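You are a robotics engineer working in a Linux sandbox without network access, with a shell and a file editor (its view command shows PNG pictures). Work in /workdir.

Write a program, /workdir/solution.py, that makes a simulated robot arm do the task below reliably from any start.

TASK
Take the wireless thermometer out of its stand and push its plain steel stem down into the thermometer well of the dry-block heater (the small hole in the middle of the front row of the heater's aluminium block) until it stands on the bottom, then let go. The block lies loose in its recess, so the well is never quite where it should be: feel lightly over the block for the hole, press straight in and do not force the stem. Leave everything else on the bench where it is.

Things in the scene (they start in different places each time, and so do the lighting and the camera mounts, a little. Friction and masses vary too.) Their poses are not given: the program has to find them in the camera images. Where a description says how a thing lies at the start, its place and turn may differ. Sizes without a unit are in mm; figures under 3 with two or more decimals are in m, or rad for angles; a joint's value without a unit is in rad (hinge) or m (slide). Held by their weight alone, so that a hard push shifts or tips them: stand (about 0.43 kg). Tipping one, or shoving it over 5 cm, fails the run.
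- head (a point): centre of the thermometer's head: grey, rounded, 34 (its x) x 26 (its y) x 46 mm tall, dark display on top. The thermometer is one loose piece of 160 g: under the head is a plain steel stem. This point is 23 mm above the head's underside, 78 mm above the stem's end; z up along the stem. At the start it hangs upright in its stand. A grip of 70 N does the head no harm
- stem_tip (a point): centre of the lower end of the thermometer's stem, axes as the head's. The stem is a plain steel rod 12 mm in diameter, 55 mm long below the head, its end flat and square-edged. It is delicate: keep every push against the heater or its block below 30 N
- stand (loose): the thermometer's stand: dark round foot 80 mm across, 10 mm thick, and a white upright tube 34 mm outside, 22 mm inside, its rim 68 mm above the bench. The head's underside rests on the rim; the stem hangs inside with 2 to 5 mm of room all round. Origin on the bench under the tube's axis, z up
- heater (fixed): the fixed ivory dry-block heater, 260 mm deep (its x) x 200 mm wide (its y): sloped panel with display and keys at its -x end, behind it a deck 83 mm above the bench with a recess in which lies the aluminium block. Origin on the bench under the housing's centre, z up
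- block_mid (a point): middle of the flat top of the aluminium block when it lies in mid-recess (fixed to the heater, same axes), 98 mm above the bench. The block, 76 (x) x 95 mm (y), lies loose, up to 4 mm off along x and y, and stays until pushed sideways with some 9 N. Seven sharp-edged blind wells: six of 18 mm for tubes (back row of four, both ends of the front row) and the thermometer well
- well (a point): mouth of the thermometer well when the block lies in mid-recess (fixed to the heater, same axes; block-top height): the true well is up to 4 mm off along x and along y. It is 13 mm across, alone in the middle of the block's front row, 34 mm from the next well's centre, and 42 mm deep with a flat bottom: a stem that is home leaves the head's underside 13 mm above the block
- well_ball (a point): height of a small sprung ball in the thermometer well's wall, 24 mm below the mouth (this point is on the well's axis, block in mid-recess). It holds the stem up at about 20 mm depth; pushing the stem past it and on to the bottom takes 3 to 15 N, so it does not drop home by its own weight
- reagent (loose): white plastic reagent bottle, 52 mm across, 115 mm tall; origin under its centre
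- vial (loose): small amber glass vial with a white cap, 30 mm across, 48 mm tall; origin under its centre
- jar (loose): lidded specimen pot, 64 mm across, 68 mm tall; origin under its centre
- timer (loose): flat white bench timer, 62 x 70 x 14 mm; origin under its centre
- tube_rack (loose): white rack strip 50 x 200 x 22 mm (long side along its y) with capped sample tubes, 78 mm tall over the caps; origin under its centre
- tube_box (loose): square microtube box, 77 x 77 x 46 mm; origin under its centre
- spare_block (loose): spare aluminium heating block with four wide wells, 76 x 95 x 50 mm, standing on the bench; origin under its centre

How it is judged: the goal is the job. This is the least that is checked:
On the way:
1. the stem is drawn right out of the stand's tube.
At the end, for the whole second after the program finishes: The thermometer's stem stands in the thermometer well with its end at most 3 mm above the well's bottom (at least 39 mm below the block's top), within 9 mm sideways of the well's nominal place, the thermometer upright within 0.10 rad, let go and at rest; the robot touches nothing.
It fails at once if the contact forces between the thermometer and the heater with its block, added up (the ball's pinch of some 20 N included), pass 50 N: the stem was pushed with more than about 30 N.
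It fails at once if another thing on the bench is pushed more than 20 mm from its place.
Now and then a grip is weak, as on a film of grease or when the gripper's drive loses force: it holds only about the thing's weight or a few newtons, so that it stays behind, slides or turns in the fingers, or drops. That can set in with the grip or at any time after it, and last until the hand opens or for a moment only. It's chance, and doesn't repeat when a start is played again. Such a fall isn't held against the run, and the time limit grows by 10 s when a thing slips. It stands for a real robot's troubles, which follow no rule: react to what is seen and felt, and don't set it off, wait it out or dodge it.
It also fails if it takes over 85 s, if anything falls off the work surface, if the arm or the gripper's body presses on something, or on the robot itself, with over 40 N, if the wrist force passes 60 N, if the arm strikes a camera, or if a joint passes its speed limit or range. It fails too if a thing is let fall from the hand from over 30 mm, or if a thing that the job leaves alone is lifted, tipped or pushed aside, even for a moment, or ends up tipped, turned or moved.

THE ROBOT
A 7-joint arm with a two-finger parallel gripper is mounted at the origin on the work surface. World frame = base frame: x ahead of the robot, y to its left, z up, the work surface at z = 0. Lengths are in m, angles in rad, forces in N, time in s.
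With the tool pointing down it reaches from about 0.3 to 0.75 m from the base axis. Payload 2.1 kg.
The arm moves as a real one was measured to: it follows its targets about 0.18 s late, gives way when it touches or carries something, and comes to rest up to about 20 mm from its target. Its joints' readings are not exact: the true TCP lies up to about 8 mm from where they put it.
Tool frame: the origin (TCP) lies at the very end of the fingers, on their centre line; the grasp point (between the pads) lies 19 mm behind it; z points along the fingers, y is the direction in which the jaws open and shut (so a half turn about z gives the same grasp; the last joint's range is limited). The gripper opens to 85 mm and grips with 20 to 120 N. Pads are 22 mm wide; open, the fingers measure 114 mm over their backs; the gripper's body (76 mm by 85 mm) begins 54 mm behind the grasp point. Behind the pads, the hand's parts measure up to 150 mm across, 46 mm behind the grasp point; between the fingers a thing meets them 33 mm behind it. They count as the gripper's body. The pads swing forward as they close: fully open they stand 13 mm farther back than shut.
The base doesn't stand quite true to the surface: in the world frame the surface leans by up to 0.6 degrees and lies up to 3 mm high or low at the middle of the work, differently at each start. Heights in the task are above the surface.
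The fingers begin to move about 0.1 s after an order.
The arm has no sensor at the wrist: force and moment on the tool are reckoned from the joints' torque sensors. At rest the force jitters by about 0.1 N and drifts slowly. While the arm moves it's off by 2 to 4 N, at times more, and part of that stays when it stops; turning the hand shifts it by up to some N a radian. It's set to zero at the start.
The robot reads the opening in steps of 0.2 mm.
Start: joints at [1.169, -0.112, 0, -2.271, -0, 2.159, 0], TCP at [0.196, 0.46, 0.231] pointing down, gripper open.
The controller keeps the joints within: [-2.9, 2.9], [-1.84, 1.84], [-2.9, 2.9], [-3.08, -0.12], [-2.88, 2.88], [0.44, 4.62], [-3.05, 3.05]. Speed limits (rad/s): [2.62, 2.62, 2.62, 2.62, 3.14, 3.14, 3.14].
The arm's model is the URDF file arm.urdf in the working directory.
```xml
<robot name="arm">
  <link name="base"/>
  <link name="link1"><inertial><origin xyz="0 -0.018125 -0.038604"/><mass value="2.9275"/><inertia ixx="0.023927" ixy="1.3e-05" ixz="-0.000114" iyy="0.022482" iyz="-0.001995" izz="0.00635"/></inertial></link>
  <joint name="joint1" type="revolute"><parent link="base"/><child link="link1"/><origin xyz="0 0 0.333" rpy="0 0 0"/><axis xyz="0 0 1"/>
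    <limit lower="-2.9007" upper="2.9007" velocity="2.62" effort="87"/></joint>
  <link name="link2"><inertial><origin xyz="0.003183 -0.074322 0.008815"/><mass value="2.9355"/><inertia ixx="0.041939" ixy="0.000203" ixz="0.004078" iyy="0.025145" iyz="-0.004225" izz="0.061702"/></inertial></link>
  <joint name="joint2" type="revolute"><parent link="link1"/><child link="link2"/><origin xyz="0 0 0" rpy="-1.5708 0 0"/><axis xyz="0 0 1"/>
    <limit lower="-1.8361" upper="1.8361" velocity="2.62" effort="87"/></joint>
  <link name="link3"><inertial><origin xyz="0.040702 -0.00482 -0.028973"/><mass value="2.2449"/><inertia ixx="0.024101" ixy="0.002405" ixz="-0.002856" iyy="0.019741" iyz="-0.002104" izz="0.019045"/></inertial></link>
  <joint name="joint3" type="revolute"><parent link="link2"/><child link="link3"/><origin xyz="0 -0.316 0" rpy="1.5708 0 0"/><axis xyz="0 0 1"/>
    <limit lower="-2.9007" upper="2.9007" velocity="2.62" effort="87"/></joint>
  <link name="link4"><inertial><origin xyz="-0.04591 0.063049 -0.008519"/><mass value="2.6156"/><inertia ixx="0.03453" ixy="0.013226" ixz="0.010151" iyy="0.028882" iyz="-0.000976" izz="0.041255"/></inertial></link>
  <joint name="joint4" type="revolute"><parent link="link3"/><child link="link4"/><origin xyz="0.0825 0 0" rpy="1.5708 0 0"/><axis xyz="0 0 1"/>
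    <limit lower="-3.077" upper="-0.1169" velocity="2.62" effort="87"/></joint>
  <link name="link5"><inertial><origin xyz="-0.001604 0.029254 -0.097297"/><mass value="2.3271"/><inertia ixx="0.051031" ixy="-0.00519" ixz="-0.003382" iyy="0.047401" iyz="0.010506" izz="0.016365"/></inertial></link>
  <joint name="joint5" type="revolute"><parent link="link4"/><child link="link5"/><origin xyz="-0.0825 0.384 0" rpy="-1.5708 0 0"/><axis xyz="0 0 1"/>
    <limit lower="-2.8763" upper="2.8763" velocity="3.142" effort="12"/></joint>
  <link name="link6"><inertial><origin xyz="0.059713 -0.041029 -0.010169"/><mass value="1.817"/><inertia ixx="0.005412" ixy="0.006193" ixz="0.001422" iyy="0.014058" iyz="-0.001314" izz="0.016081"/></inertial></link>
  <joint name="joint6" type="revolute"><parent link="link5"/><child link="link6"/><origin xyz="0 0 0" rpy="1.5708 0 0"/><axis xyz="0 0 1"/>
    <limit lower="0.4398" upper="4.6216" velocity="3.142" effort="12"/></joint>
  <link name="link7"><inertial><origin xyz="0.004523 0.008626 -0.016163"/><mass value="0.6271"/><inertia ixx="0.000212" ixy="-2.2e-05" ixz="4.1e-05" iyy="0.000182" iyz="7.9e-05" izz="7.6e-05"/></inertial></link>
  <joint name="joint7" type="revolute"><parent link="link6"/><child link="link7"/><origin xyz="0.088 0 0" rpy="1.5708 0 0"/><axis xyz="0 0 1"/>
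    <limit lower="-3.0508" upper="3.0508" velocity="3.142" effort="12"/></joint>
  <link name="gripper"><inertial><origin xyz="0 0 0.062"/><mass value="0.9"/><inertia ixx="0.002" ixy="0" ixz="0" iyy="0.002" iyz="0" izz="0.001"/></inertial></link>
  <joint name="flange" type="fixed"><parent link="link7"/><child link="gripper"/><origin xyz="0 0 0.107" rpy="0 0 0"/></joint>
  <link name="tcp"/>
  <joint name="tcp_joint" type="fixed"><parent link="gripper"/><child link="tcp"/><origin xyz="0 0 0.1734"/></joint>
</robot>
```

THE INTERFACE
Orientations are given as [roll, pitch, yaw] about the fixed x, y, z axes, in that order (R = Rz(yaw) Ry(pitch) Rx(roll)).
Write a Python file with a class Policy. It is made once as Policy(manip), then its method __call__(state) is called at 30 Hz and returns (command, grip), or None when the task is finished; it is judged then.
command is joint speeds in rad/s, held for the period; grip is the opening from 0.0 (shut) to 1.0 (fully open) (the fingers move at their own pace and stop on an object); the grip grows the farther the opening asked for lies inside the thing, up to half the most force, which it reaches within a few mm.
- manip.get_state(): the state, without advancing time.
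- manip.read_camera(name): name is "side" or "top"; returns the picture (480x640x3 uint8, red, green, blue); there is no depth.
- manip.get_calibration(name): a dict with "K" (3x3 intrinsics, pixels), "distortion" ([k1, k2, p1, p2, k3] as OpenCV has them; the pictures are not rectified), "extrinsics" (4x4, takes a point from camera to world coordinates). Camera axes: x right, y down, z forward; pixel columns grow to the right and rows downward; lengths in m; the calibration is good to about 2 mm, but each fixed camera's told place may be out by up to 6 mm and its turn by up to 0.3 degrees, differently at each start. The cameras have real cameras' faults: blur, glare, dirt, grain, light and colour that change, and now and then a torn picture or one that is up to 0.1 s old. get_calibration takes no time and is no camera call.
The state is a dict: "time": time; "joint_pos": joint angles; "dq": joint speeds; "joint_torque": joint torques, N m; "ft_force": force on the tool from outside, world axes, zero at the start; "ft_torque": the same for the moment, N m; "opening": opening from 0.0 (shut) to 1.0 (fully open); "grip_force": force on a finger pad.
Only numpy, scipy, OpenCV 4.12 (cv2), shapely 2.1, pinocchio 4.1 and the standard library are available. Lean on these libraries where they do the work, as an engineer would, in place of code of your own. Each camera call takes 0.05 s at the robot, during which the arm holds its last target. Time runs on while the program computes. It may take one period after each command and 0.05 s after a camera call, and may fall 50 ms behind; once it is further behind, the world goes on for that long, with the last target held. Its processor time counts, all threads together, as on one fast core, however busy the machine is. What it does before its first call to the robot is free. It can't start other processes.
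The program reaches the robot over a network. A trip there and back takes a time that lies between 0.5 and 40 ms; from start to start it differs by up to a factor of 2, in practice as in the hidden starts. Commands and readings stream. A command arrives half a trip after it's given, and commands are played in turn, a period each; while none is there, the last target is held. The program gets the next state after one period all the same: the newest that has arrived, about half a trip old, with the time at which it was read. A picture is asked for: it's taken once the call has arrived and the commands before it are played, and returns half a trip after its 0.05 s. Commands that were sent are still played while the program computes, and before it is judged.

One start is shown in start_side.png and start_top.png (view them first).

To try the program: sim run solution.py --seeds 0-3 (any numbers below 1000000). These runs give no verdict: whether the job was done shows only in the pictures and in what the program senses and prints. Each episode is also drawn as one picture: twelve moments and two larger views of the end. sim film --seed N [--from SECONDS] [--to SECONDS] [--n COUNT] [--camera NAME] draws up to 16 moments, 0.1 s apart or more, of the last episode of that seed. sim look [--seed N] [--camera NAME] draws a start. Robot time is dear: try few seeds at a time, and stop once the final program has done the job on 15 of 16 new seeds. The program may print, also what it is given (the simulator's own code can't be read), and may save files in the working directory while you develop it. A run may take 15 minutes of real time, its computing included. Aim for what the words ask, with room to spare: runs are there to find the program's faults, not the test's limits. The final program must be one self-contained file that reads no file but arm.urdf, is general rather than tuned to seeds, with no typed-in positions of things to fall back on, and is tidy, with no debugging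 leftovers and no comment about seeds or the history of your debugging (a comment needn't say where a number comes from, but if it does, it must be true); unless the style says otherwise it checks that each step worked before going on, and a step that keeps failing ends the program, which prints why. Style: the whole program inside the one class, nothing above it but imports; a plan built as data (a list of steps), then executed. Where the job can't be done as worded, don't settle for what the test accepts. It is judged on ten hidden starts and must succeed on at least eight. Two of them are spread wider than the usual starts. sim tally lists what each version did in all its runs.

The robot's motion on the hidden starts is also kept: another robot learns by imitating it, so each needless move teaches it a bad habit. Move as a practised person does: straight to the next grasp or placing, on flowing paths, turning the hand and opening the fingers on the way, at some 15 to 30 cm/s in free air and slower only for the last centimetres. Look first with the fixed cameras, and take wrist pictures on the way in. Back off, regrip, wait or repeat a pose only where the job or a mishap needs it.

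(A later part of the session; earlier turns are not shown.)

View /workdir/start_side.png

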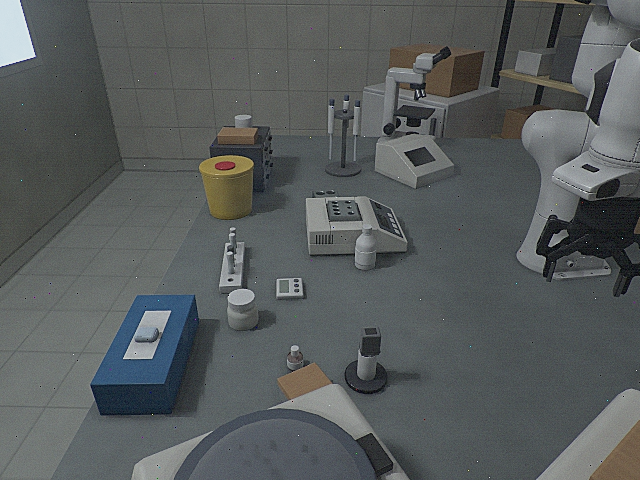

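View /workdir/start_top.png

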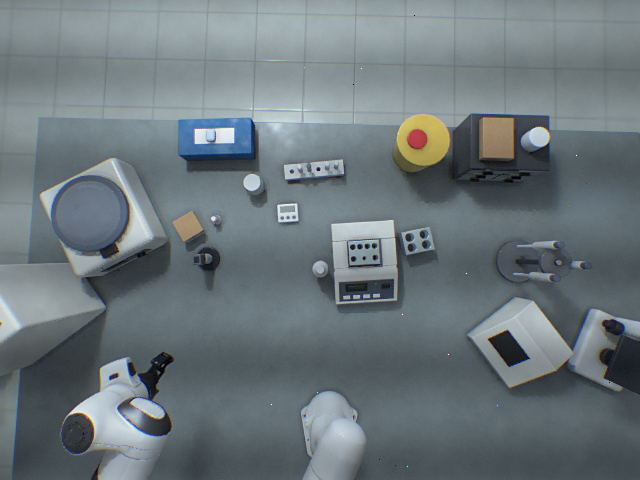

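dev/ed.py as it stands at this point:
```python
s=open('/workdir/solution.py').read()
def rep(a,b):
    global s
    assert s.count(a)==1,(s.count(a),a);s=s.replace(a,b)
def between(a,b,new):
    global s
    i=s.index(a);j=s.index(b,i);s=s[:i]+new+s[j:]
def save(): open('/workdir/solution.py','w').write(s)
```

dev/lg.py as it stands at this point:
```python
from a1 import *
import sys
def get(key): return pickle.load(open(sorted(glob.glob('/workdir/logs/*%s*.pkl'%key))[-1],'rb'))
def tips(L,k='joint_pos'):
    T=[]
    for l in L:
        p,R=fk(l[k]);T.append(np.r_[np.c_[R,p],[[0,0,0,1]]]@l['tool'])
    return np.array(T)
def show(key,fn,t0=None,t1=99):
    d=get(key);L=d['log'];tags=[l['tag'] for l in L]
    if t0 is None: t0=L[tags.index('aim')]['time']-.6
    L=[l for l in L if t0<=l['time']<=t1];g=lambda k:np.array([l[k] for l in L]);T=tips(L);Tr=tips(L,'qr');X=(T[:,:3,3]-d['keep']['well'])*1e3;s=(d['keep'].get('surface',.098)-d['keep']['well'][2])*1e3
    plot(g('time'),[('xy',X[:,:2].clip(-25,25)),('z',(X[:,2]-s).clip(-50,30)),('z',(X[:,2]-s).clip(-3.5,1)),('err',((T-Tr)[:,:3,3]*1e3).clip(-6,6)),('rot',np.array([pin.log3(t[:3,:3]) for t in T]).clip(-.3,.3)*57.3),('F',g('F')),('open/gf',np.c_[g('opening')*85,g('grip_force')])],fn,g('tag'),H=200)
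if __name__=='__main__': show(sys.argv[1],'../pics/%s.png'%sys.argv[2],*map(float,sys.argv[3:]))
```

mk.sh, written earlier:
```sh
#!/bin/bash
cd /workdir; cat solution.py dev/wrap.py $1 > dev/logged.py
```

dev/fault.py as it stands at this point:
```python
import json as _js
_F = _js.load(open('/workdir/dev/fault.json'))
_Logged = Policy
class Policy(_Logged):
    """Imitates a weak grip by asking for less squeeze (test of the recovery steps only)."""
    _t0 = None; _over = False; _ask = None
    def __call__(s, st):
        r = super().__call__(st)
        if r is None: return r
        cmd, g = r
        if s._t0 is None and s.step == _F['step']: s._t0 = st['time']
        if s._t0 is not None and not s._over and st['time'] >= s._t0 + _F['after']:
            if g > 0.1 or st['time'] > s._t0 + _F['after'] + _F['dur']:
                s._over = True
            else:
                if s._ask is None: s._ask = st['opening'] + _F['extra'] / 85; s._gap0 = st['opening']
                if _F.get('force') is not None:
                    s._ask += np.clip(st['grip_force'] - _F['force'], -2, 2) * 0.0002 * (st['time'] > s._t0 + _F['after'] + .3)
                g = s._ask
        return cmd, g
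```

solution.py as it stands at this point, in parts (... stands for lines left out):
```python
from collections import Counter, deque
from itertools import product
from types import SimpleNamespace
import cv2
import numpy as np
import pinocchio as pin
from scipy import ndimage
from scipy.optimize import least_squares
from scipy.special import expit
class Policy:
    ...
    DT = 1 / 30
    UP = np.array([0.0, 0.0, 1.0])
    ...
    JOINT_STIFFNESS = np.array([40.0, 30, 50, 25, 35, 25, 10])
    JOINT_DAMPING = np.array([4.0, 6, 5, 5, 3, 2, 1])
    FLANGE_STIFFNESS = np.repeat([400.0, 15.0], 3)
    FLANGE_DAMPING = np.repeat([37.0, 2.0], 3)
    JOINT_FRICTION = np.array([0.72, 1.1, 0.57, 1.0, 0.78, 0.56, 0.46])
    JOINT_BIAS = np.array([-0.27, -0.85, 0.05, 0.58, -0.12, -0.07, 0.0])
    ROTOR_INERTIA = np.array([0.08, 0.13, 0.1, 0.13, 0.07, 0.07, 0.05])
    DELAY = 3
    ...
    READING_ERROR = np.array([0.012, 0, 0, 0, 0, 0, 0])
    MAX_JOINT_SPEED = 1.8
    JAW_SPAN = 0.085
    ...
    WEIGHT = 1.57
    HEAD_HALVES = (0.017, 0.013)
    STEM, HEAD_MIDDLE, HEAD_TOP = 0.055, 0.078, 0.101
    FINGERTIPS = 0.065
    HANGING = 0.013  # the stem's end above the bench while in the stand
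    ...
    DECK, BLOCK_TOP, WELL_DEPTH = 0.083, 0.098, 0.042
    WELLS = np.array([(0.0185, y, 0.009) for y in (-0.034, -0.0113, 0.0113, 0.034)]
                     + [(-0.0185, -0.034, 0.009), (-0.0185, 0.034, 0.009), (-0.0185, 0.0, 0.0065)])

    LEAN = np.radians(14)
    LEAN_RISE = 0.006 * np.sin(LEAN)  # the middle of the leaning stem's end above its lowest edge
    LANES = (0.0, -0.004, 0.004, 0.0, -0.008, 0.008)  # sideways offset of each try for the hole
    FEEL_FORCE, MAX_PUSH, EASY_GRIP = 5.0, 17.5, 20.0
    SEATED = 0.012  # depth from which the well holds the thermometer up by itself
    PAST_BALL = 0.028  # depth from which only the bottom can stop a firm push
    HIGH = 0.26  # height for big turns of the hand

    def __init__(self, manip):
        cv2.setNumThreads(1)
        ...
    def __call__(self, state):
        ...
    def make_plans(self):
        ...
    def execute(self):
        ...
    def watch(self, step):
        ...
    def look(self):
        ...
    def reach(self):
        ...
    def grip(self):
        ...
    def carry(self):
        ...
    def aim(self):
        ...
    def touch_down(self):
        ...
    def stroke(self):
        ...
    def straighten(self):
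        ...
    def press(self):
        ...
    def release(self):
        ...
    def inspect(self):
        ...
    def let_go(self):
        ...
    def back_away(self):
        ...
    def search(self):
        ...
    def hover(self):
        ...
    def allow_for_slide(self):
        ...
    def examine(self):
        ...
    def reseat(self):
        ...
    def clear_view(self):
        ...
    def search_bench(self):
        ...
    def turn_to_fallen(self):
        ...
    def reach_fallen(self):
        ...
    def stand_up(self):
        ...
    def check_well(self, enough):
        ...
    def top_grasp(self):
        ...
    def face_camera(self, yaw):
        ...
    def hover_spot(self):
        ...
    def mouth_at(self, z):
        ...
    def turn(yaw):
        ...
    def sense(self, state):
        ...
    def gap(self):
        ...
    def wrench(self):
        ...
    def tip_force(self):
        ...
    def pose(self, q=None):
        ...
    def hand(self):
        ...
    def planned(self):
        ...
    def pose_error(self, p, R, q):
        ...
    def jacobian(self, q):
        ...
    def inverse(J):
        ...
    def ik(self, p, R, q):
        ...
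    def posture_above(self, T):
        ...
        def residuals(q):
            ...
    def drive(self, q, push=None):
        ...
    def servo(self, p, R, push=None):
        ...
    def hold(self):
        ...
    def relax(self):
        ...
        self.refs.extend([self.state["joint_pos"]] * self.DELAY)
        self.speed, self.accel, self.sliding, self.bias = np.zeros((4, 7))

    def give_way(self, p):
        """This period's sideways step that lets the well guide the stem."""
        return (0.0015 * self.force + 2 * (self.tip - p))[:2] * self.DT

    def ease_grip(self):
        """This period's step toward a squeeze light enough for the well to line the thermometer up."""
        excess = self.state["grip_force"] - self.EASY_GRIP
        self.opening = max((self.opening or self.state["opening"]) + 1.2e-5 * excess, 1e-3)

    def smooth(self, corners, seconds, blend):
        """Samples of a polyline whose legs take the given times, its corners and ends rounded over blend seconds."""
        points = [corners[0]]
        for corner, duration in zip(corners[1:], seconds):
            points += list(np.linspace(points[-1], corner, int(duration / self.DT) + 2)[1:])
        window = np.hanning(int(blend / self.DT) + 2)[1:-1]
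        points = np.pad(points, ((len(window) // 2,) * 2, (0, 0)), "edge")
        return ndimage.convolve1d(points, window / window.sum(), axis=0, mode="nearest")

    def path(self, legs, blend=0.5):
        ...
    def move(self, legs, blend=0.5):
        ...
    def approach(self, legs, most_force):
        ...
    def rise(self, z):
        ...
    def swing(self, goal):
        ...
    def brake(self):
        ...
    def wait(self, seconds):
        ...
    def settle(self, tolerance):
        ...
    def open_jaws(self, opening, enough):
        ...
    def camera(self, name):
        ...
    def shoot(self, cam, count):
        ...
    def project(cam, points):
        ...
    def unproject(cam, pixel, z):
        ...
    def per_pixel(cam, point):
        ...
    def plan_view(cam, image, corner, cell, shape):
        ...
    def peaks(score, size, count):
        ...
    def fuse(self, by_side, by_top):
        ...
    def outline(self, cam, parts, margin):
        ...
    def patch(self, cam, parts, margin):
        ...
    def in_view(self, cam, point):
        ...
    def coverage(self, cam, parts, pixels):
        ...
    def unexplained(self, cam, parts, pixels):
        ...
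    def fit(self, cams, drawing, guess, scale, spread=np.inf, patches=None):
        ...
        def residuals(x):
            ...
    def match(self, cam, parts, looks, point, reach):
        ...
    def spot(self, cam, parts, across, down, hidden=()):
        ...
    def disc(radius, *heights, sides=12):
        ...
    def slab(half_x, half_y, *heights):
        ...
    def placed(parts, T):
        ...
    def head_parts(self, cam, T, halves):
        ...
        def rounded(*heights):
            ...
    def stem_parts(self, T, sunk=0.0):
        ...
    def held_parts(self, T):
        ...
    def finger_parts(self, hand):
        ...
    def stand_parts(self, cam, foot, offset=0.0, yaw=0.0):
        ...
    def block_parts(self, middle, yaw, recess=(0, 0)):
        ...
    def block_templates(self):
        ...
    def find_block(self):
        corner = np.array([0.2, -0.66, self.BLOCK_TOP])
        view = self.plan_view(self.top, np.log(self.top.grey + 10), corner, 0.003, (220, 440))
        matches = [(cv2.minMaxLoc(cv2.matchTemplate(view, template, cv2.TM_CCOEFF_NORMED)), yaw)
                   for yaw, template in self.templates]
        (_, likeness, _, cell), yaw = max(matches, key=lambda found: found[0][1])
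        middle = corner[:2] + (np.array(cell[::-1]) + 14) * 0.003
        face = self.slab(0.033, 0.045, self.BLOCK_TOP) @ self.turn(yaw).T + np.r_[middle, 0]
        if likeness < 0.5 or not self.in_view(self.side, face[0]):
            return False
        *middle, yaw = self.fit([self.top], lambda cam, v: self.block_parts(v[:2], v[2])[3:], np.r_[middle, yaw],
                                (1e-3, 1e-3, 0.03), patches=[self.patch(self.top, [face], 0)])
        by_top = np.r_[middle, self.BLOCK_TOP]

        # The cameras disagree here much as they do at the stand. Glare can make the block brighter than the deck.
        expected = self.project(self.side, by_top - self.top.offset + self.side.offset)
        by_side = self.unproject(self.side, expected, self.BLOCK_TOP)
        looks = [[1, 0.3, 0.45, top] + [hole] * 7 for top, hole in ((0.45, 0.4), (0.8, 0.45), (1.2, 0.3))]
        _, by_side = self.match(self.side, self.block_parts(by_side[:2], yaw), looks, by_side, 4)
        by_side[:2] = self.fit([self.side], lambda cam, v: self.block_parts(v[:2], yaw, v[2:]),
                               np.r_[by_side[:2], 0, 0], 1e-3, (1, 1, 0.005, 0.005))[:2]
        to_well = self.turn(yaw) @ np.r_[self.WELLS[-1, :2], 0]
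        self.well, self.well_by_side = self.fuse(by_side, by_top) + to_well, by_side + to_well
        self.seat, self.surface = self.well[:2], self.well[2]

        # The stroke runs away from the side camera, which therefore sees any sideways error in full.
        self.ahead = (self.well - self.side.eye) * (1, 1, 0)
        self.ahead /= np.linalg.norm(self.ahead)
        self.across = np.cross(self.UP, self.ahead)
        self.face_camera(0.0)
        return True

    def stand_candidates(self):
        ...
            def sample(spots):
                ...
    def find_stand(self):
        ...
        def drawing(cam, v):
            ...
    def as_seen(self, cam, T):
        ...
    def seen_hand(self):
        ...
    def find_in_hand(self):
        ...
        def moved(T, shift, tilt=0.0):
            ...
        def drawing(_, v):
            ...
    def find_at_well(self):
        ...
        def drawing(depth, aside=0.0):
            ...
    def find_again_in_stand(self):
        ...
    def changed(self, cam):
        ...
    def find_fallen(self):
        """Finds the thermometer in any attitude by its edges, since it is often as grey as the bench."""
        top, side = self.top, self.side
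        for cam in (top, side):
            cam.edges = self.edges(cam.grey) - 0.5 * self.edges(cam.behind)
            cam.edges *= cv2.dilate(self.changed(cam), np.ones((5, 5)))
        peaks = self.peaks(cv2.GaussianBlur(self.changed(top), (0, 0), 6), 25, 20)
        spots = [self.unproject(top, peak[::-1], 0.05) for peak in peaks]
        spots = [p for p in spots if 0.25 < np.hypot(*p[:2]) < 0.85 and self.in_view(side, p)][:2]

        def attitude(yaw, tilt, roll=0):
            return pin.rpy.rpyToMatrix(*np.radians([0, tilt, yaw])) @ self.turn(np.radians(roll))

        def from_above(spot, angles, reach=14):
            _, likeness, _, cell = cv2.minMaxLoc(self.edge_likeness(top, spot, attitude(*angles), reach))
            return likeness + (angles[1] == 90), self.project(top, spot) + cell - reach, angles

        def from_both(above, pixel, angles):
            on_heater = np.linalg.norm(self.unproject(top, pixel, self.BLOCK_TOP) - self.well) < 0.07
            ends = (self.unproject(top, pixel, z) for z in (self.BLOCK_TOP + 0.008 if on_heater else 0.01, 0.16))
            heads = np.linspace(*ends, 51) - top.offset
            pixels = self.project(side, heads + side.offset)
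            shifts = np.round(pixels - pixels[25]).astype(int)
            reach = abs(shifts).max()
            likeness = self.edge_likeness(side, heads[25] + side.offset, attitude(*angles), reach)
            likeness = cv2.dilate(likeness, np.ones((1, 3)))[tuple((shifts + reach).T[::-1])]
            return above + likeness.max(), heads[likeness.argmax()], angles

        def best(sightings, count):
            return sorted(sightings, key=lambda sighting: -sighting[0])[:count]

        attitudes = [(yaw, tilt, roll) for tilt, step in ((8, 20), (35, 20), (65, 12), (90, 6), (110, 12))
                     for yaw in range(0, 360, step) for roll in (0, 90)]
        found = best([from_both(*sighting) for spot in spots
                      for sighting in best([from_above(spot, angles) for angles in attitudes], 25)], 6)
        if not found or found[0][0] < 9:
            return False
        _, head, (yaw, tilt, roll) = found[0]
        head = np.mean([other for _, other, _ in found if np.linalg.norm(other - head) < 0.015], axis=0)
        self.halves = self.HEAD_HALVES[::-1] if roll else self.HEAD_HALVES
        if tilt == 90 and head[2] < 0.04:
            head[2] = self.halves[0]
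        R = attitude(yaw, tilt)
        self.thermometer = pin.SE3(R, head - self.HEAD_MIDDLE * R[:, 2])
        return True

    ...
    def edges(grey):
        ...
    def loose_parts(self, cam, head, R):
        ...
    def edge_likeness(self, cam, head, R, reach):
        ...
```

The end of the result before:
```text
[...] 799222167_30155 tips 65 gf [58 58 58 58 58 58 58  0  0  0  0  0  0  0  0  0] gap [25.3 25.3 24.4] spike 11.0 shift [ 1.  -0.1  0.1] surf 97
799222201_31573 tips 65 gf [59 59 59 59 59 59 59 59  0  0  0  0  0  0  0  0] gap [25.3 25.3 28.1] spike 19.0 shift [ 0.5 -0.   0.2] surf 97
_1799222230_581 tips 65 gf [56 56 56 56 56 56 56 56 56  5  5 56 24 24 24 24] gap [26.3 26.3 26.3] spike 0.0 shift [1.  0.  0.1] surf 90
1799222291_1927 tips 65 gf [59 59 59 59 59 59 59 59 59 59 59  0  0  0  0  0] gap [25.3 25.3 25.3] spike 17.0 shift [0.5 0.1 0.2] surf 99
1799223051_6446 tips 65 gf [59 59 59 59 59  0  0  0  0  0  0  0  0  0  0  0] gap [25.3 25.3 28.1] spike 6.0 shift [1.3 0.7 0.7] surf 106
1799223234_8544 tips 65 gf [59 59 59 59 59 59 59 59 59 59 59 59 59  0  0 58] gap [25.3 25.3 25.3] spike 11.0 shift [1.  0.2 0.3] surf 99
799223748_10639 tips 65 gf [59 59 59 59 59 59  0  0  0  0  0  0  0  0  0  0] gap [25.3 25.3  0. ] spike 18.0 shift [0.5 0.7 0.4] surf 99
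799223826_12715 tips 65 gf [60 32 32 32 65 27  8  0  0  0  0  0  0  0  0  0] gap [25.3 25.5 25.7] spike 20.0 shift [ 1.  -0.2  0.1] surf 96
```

```bash
cd /workdir/dev && python3 - <<'EOF'
from ed import *
between("        self.halves = self.HEAD_HALVES[::-1] if roll","        R = attitude(yaw, tilt)\n",'''        on_block = (abs(self.block.actInv(head)[:2]) < (0.038, 0.0475)).all()
        for floor in (self.BLOCK_TOP,) if on_block else (0.0, self.DECK):
            if tilt == 90 and abs(head[2] - floor - 0.015) < 0.025:
                head[2] = floor + 0.014
''')
rep("_, head, (yaw, tilt, roll) = found[0]","_, head, (yaw, tilt, _) = found[0]")
rep("(self.BLOCK_TOP + 0.008 if on_heater else 0.01, 0.16)","(0.01 + self.DECK * on_heater, 0.16)")
rep("""        to_well = self.turn(yaw) @ np.r_[self.WELLS[-1, :2], 0]
        self.well, self.well_by_side = self.fuse(by_side, by_top) + to_well, by_side + to_well
""","""        self.block = pin.SE3(self.turn(yaw), self.fuse(by_side, by_top))
        to_well = self.turn(yaw) @ np.r_[self.WELLS[-1, :2], 0]
        self.well, self.well_by_side = self.block.translation + to_well, by_side + to_well
""")
save()
s=open('fault.py').read()
s=s.replace("np.clip(st['grip_force'] - _F['force'], -2, 2) * 0.0002 * (st['time'] > s._t0 + _F['after'] + .3)","(st['grip_force'] - _F['force']) * 0.9e-5 * (st['time'] > s._t0 + _F['after'] + .2)\n                    if st['grip_force'] < .05: s._ask -= .002")
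s=s.replace("if g > 0.1 or","if g > st['opening'] + .03 or")
open('fault.py','w').write(s)
EOF
cd ..; dev/mk.sh; sim run dev/logged.py --seeds 38; dev/mk.sh dev/fault.py
echo '{"step":"carry","after":0.2,"dur":30,"extra":0.0,"force":1.3}' > dev/fault.json;  sim run dev/logged.py --seeds 39
cd dev; export OMP_NUM_THREADS=1; set -- $(ls -t ../logs | head -2 | sed 's/r_//;s/.pkl//'); python3 lg.py $2 a 4;  python3 lg.py $1 b 4
```

View /workdir/pics/a.png

View /workdir/pics/b.png

```text
seed 38: ran (15.64 s, 0.53 s of it while the program computed)
  peaks (forces smoothed over 0.04 s; joint_speed as a share of its limit): {'wrist_N': 7.44, 'joint_speed': 0.25}
  printed:
    The thermometer stands in its well.
    log /workdir/logs/r_1799224067_14942.pkl
seed 38 drawn, picture: /workdir/pics/film_82_38.png
1 run
seed 39: ran (44.81 s, 7.45 s of it while the program computed)
  peaks (forces smoothed over 0.04 s; joint_speed as a share of its limit): {'wrist_N': 22.48, 'joint_speed': 0.35}
  printed:
    8.3 s, touch_down: no hold on the thermometer
    9.1 s, search: thermometer out of sight
    20.2 s, reach_fallen: hand obstructed
    21.2 s, search: thermometer out of sight
    32.0 s, reach_fallen: hand obstructed
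    33.0 s, search: thermometer out of sight
    43.4 s, reach_fallen: hand obstructed
    Giving up: hand obstructed.
    log /workdir/logs/r_1799224138_16124.pkl
seed 39 drawn, picture: /workdir/pics/film_83_39.png
1 run
```

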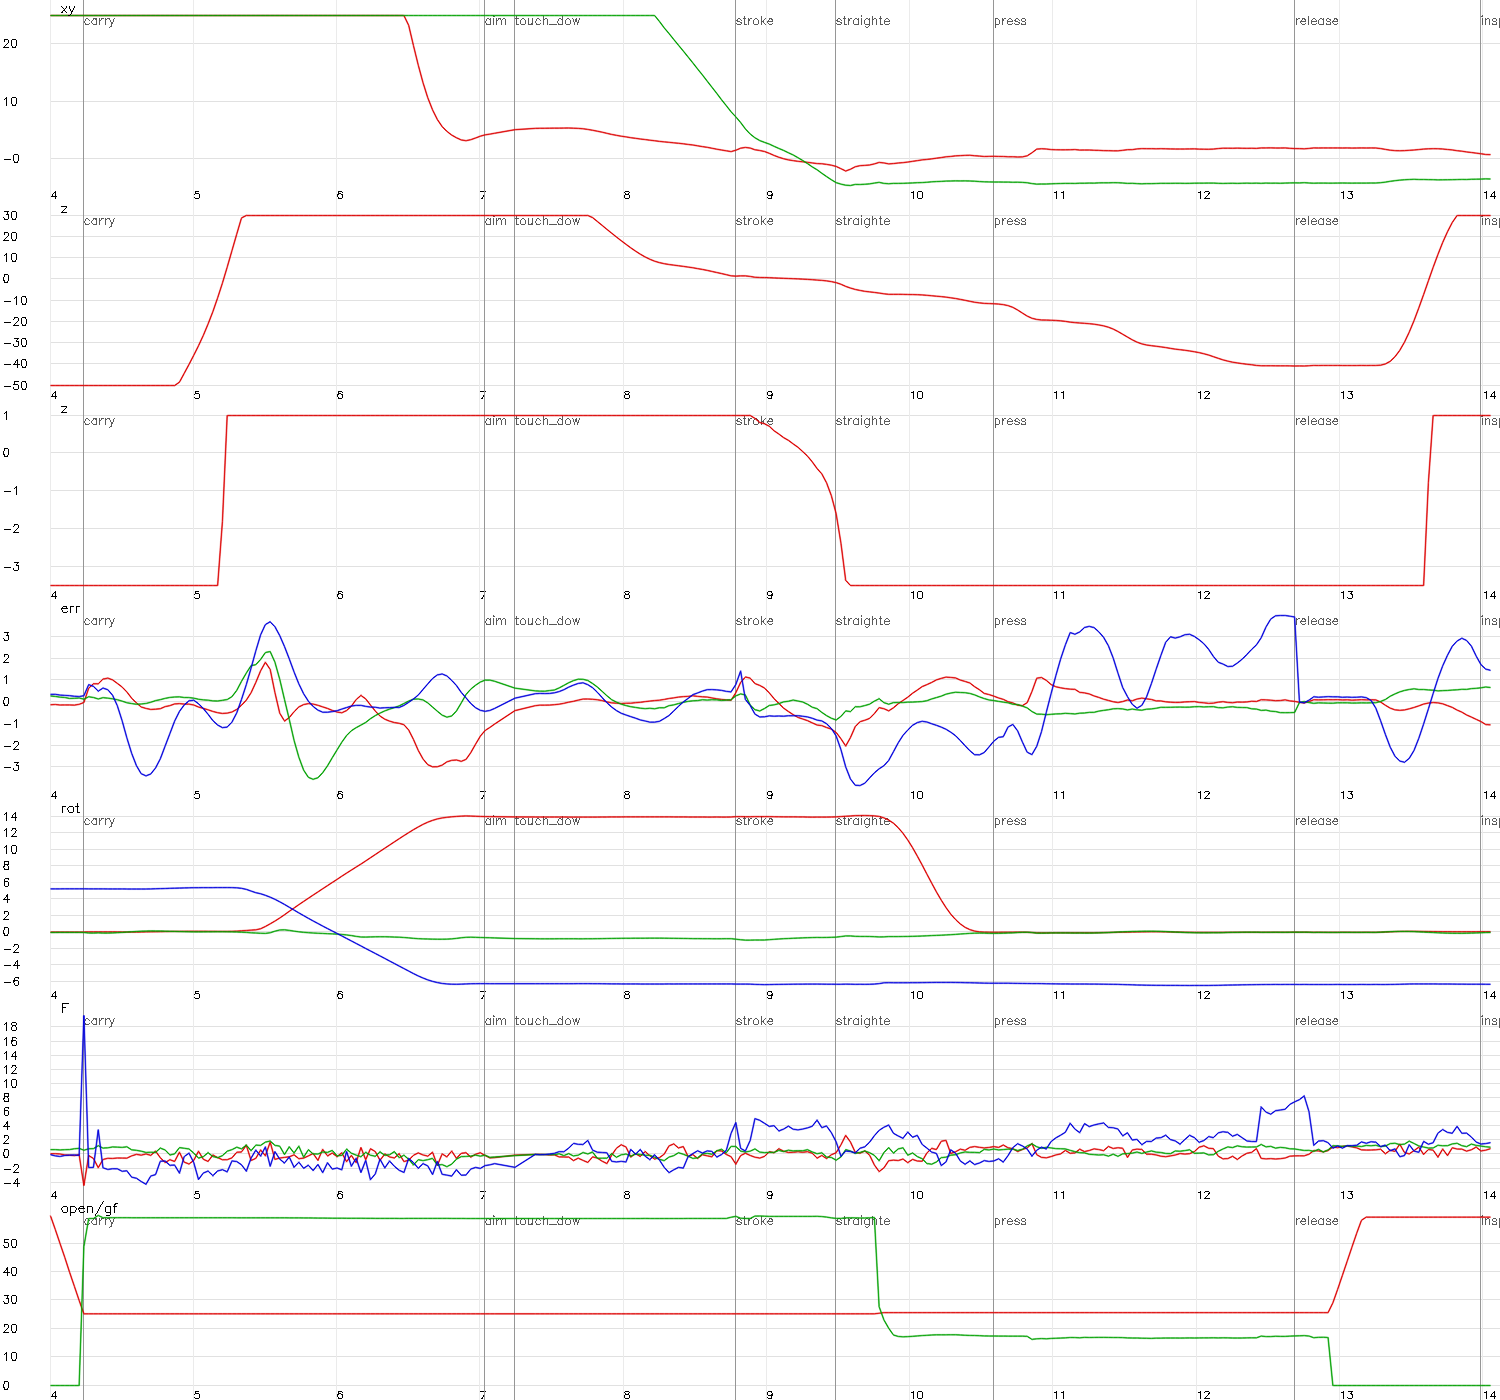

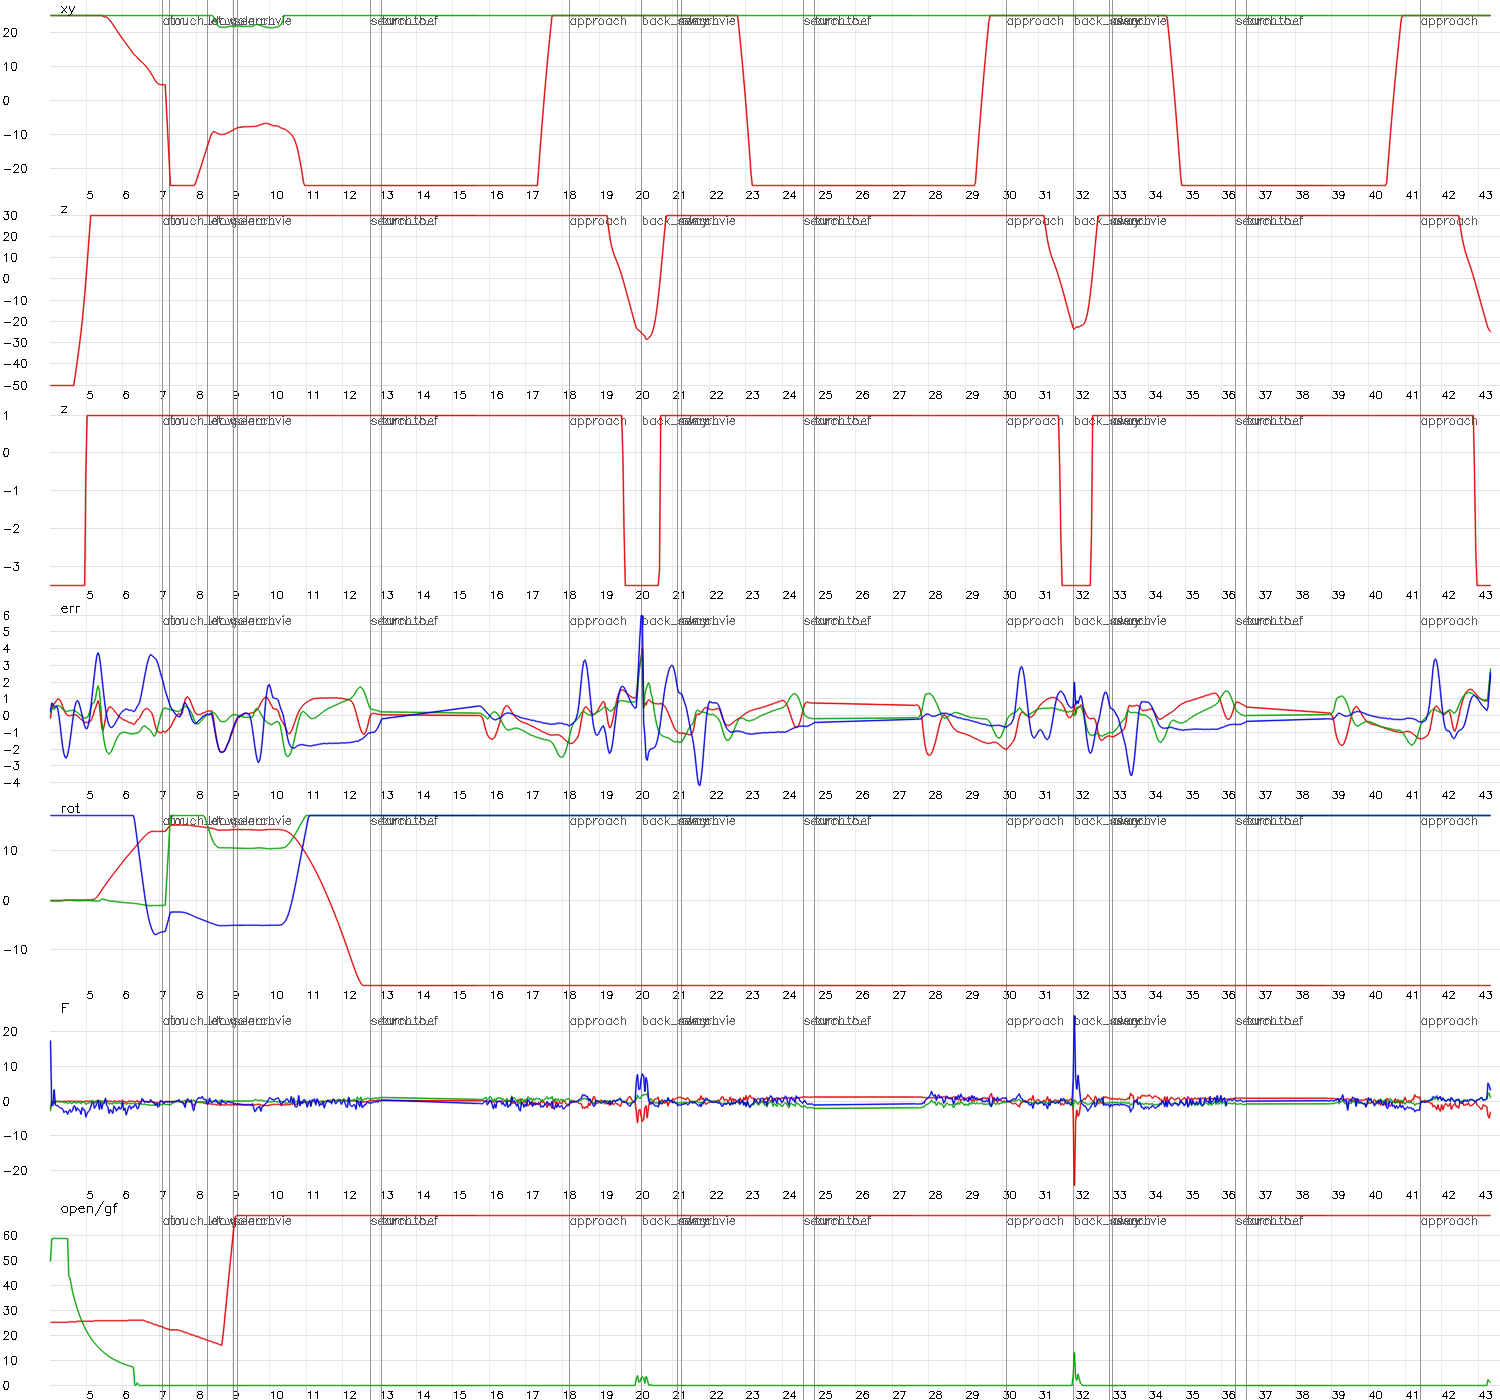

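```bash
cd /workdir/dev && python3 - <<'EOF'
from ed import *
between("    def ease_grip(self)","    def smooth(",'''    def ease_grip(self):
        """Once the stem is well in, eases the squeeze bit by bit, so that the well can line the thermometer up."""
        if self.surface - self.tip[2] > 0.007:
            excess = np.clip(self.state["grip_force"] - self.EASY_GRIP, -20, 20)
            self.opening = max((self.opening or self.state["opening"] - 0.002) + 1.5e-5 * excess, 1e-3)

''')
rep("5.0, 17.5, 20.0","5.0, 17.5, 24.0")
save()
EOF
cd ..; dev/mk.sh dev/fault.py
echo '{"step":"stroke","after":-0.0,"dur":30,"extra":1.5}' > dev/fault.json;  sim run dev/logged.py --seeds 40,41
cd dev; export OMP_NUM_THREADS=1; set -- $(ls -t ../logs | head -2 | sed 's/r_//;s/.pkl//'); echo $@; python3 lg.py $2 a 7;  python3 lg.py $1 b 7
```

View /workdir/pics/a.png

View /workdir/pics/b.png

```text
seed 40: stopped at 12.01 s: the arm or the gripper's body pressed on something with over 40 N (gripper body on thermometer_c1) (12.01 s, 1.02 s of it while the program computed)
  peaks (forces smoothed over 0.04 s; joint_speed as a share of its limit): {'wrist_N': 15.25, 'joint_speed': 0.33}
seed 41: stopped at 12.48 s: the arm or the gripper's body pressed on something with over 40 N (gripper body on thermometer_c1) (12.48 s, 0.89 s of it while the program computed)
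  peaks (forces smoothed over 0.04 s; joint_speed as a share of its limit): {'wrist_N': 16.02, 'joint_speed': 0.25}
seed 40 drawn, picture: /workdir/pics/film_85_40.png
seed 41 drawn, picture: /workdir/pics/film_85_41.png
2 run
1799224138_16124 1799224067_14942
```

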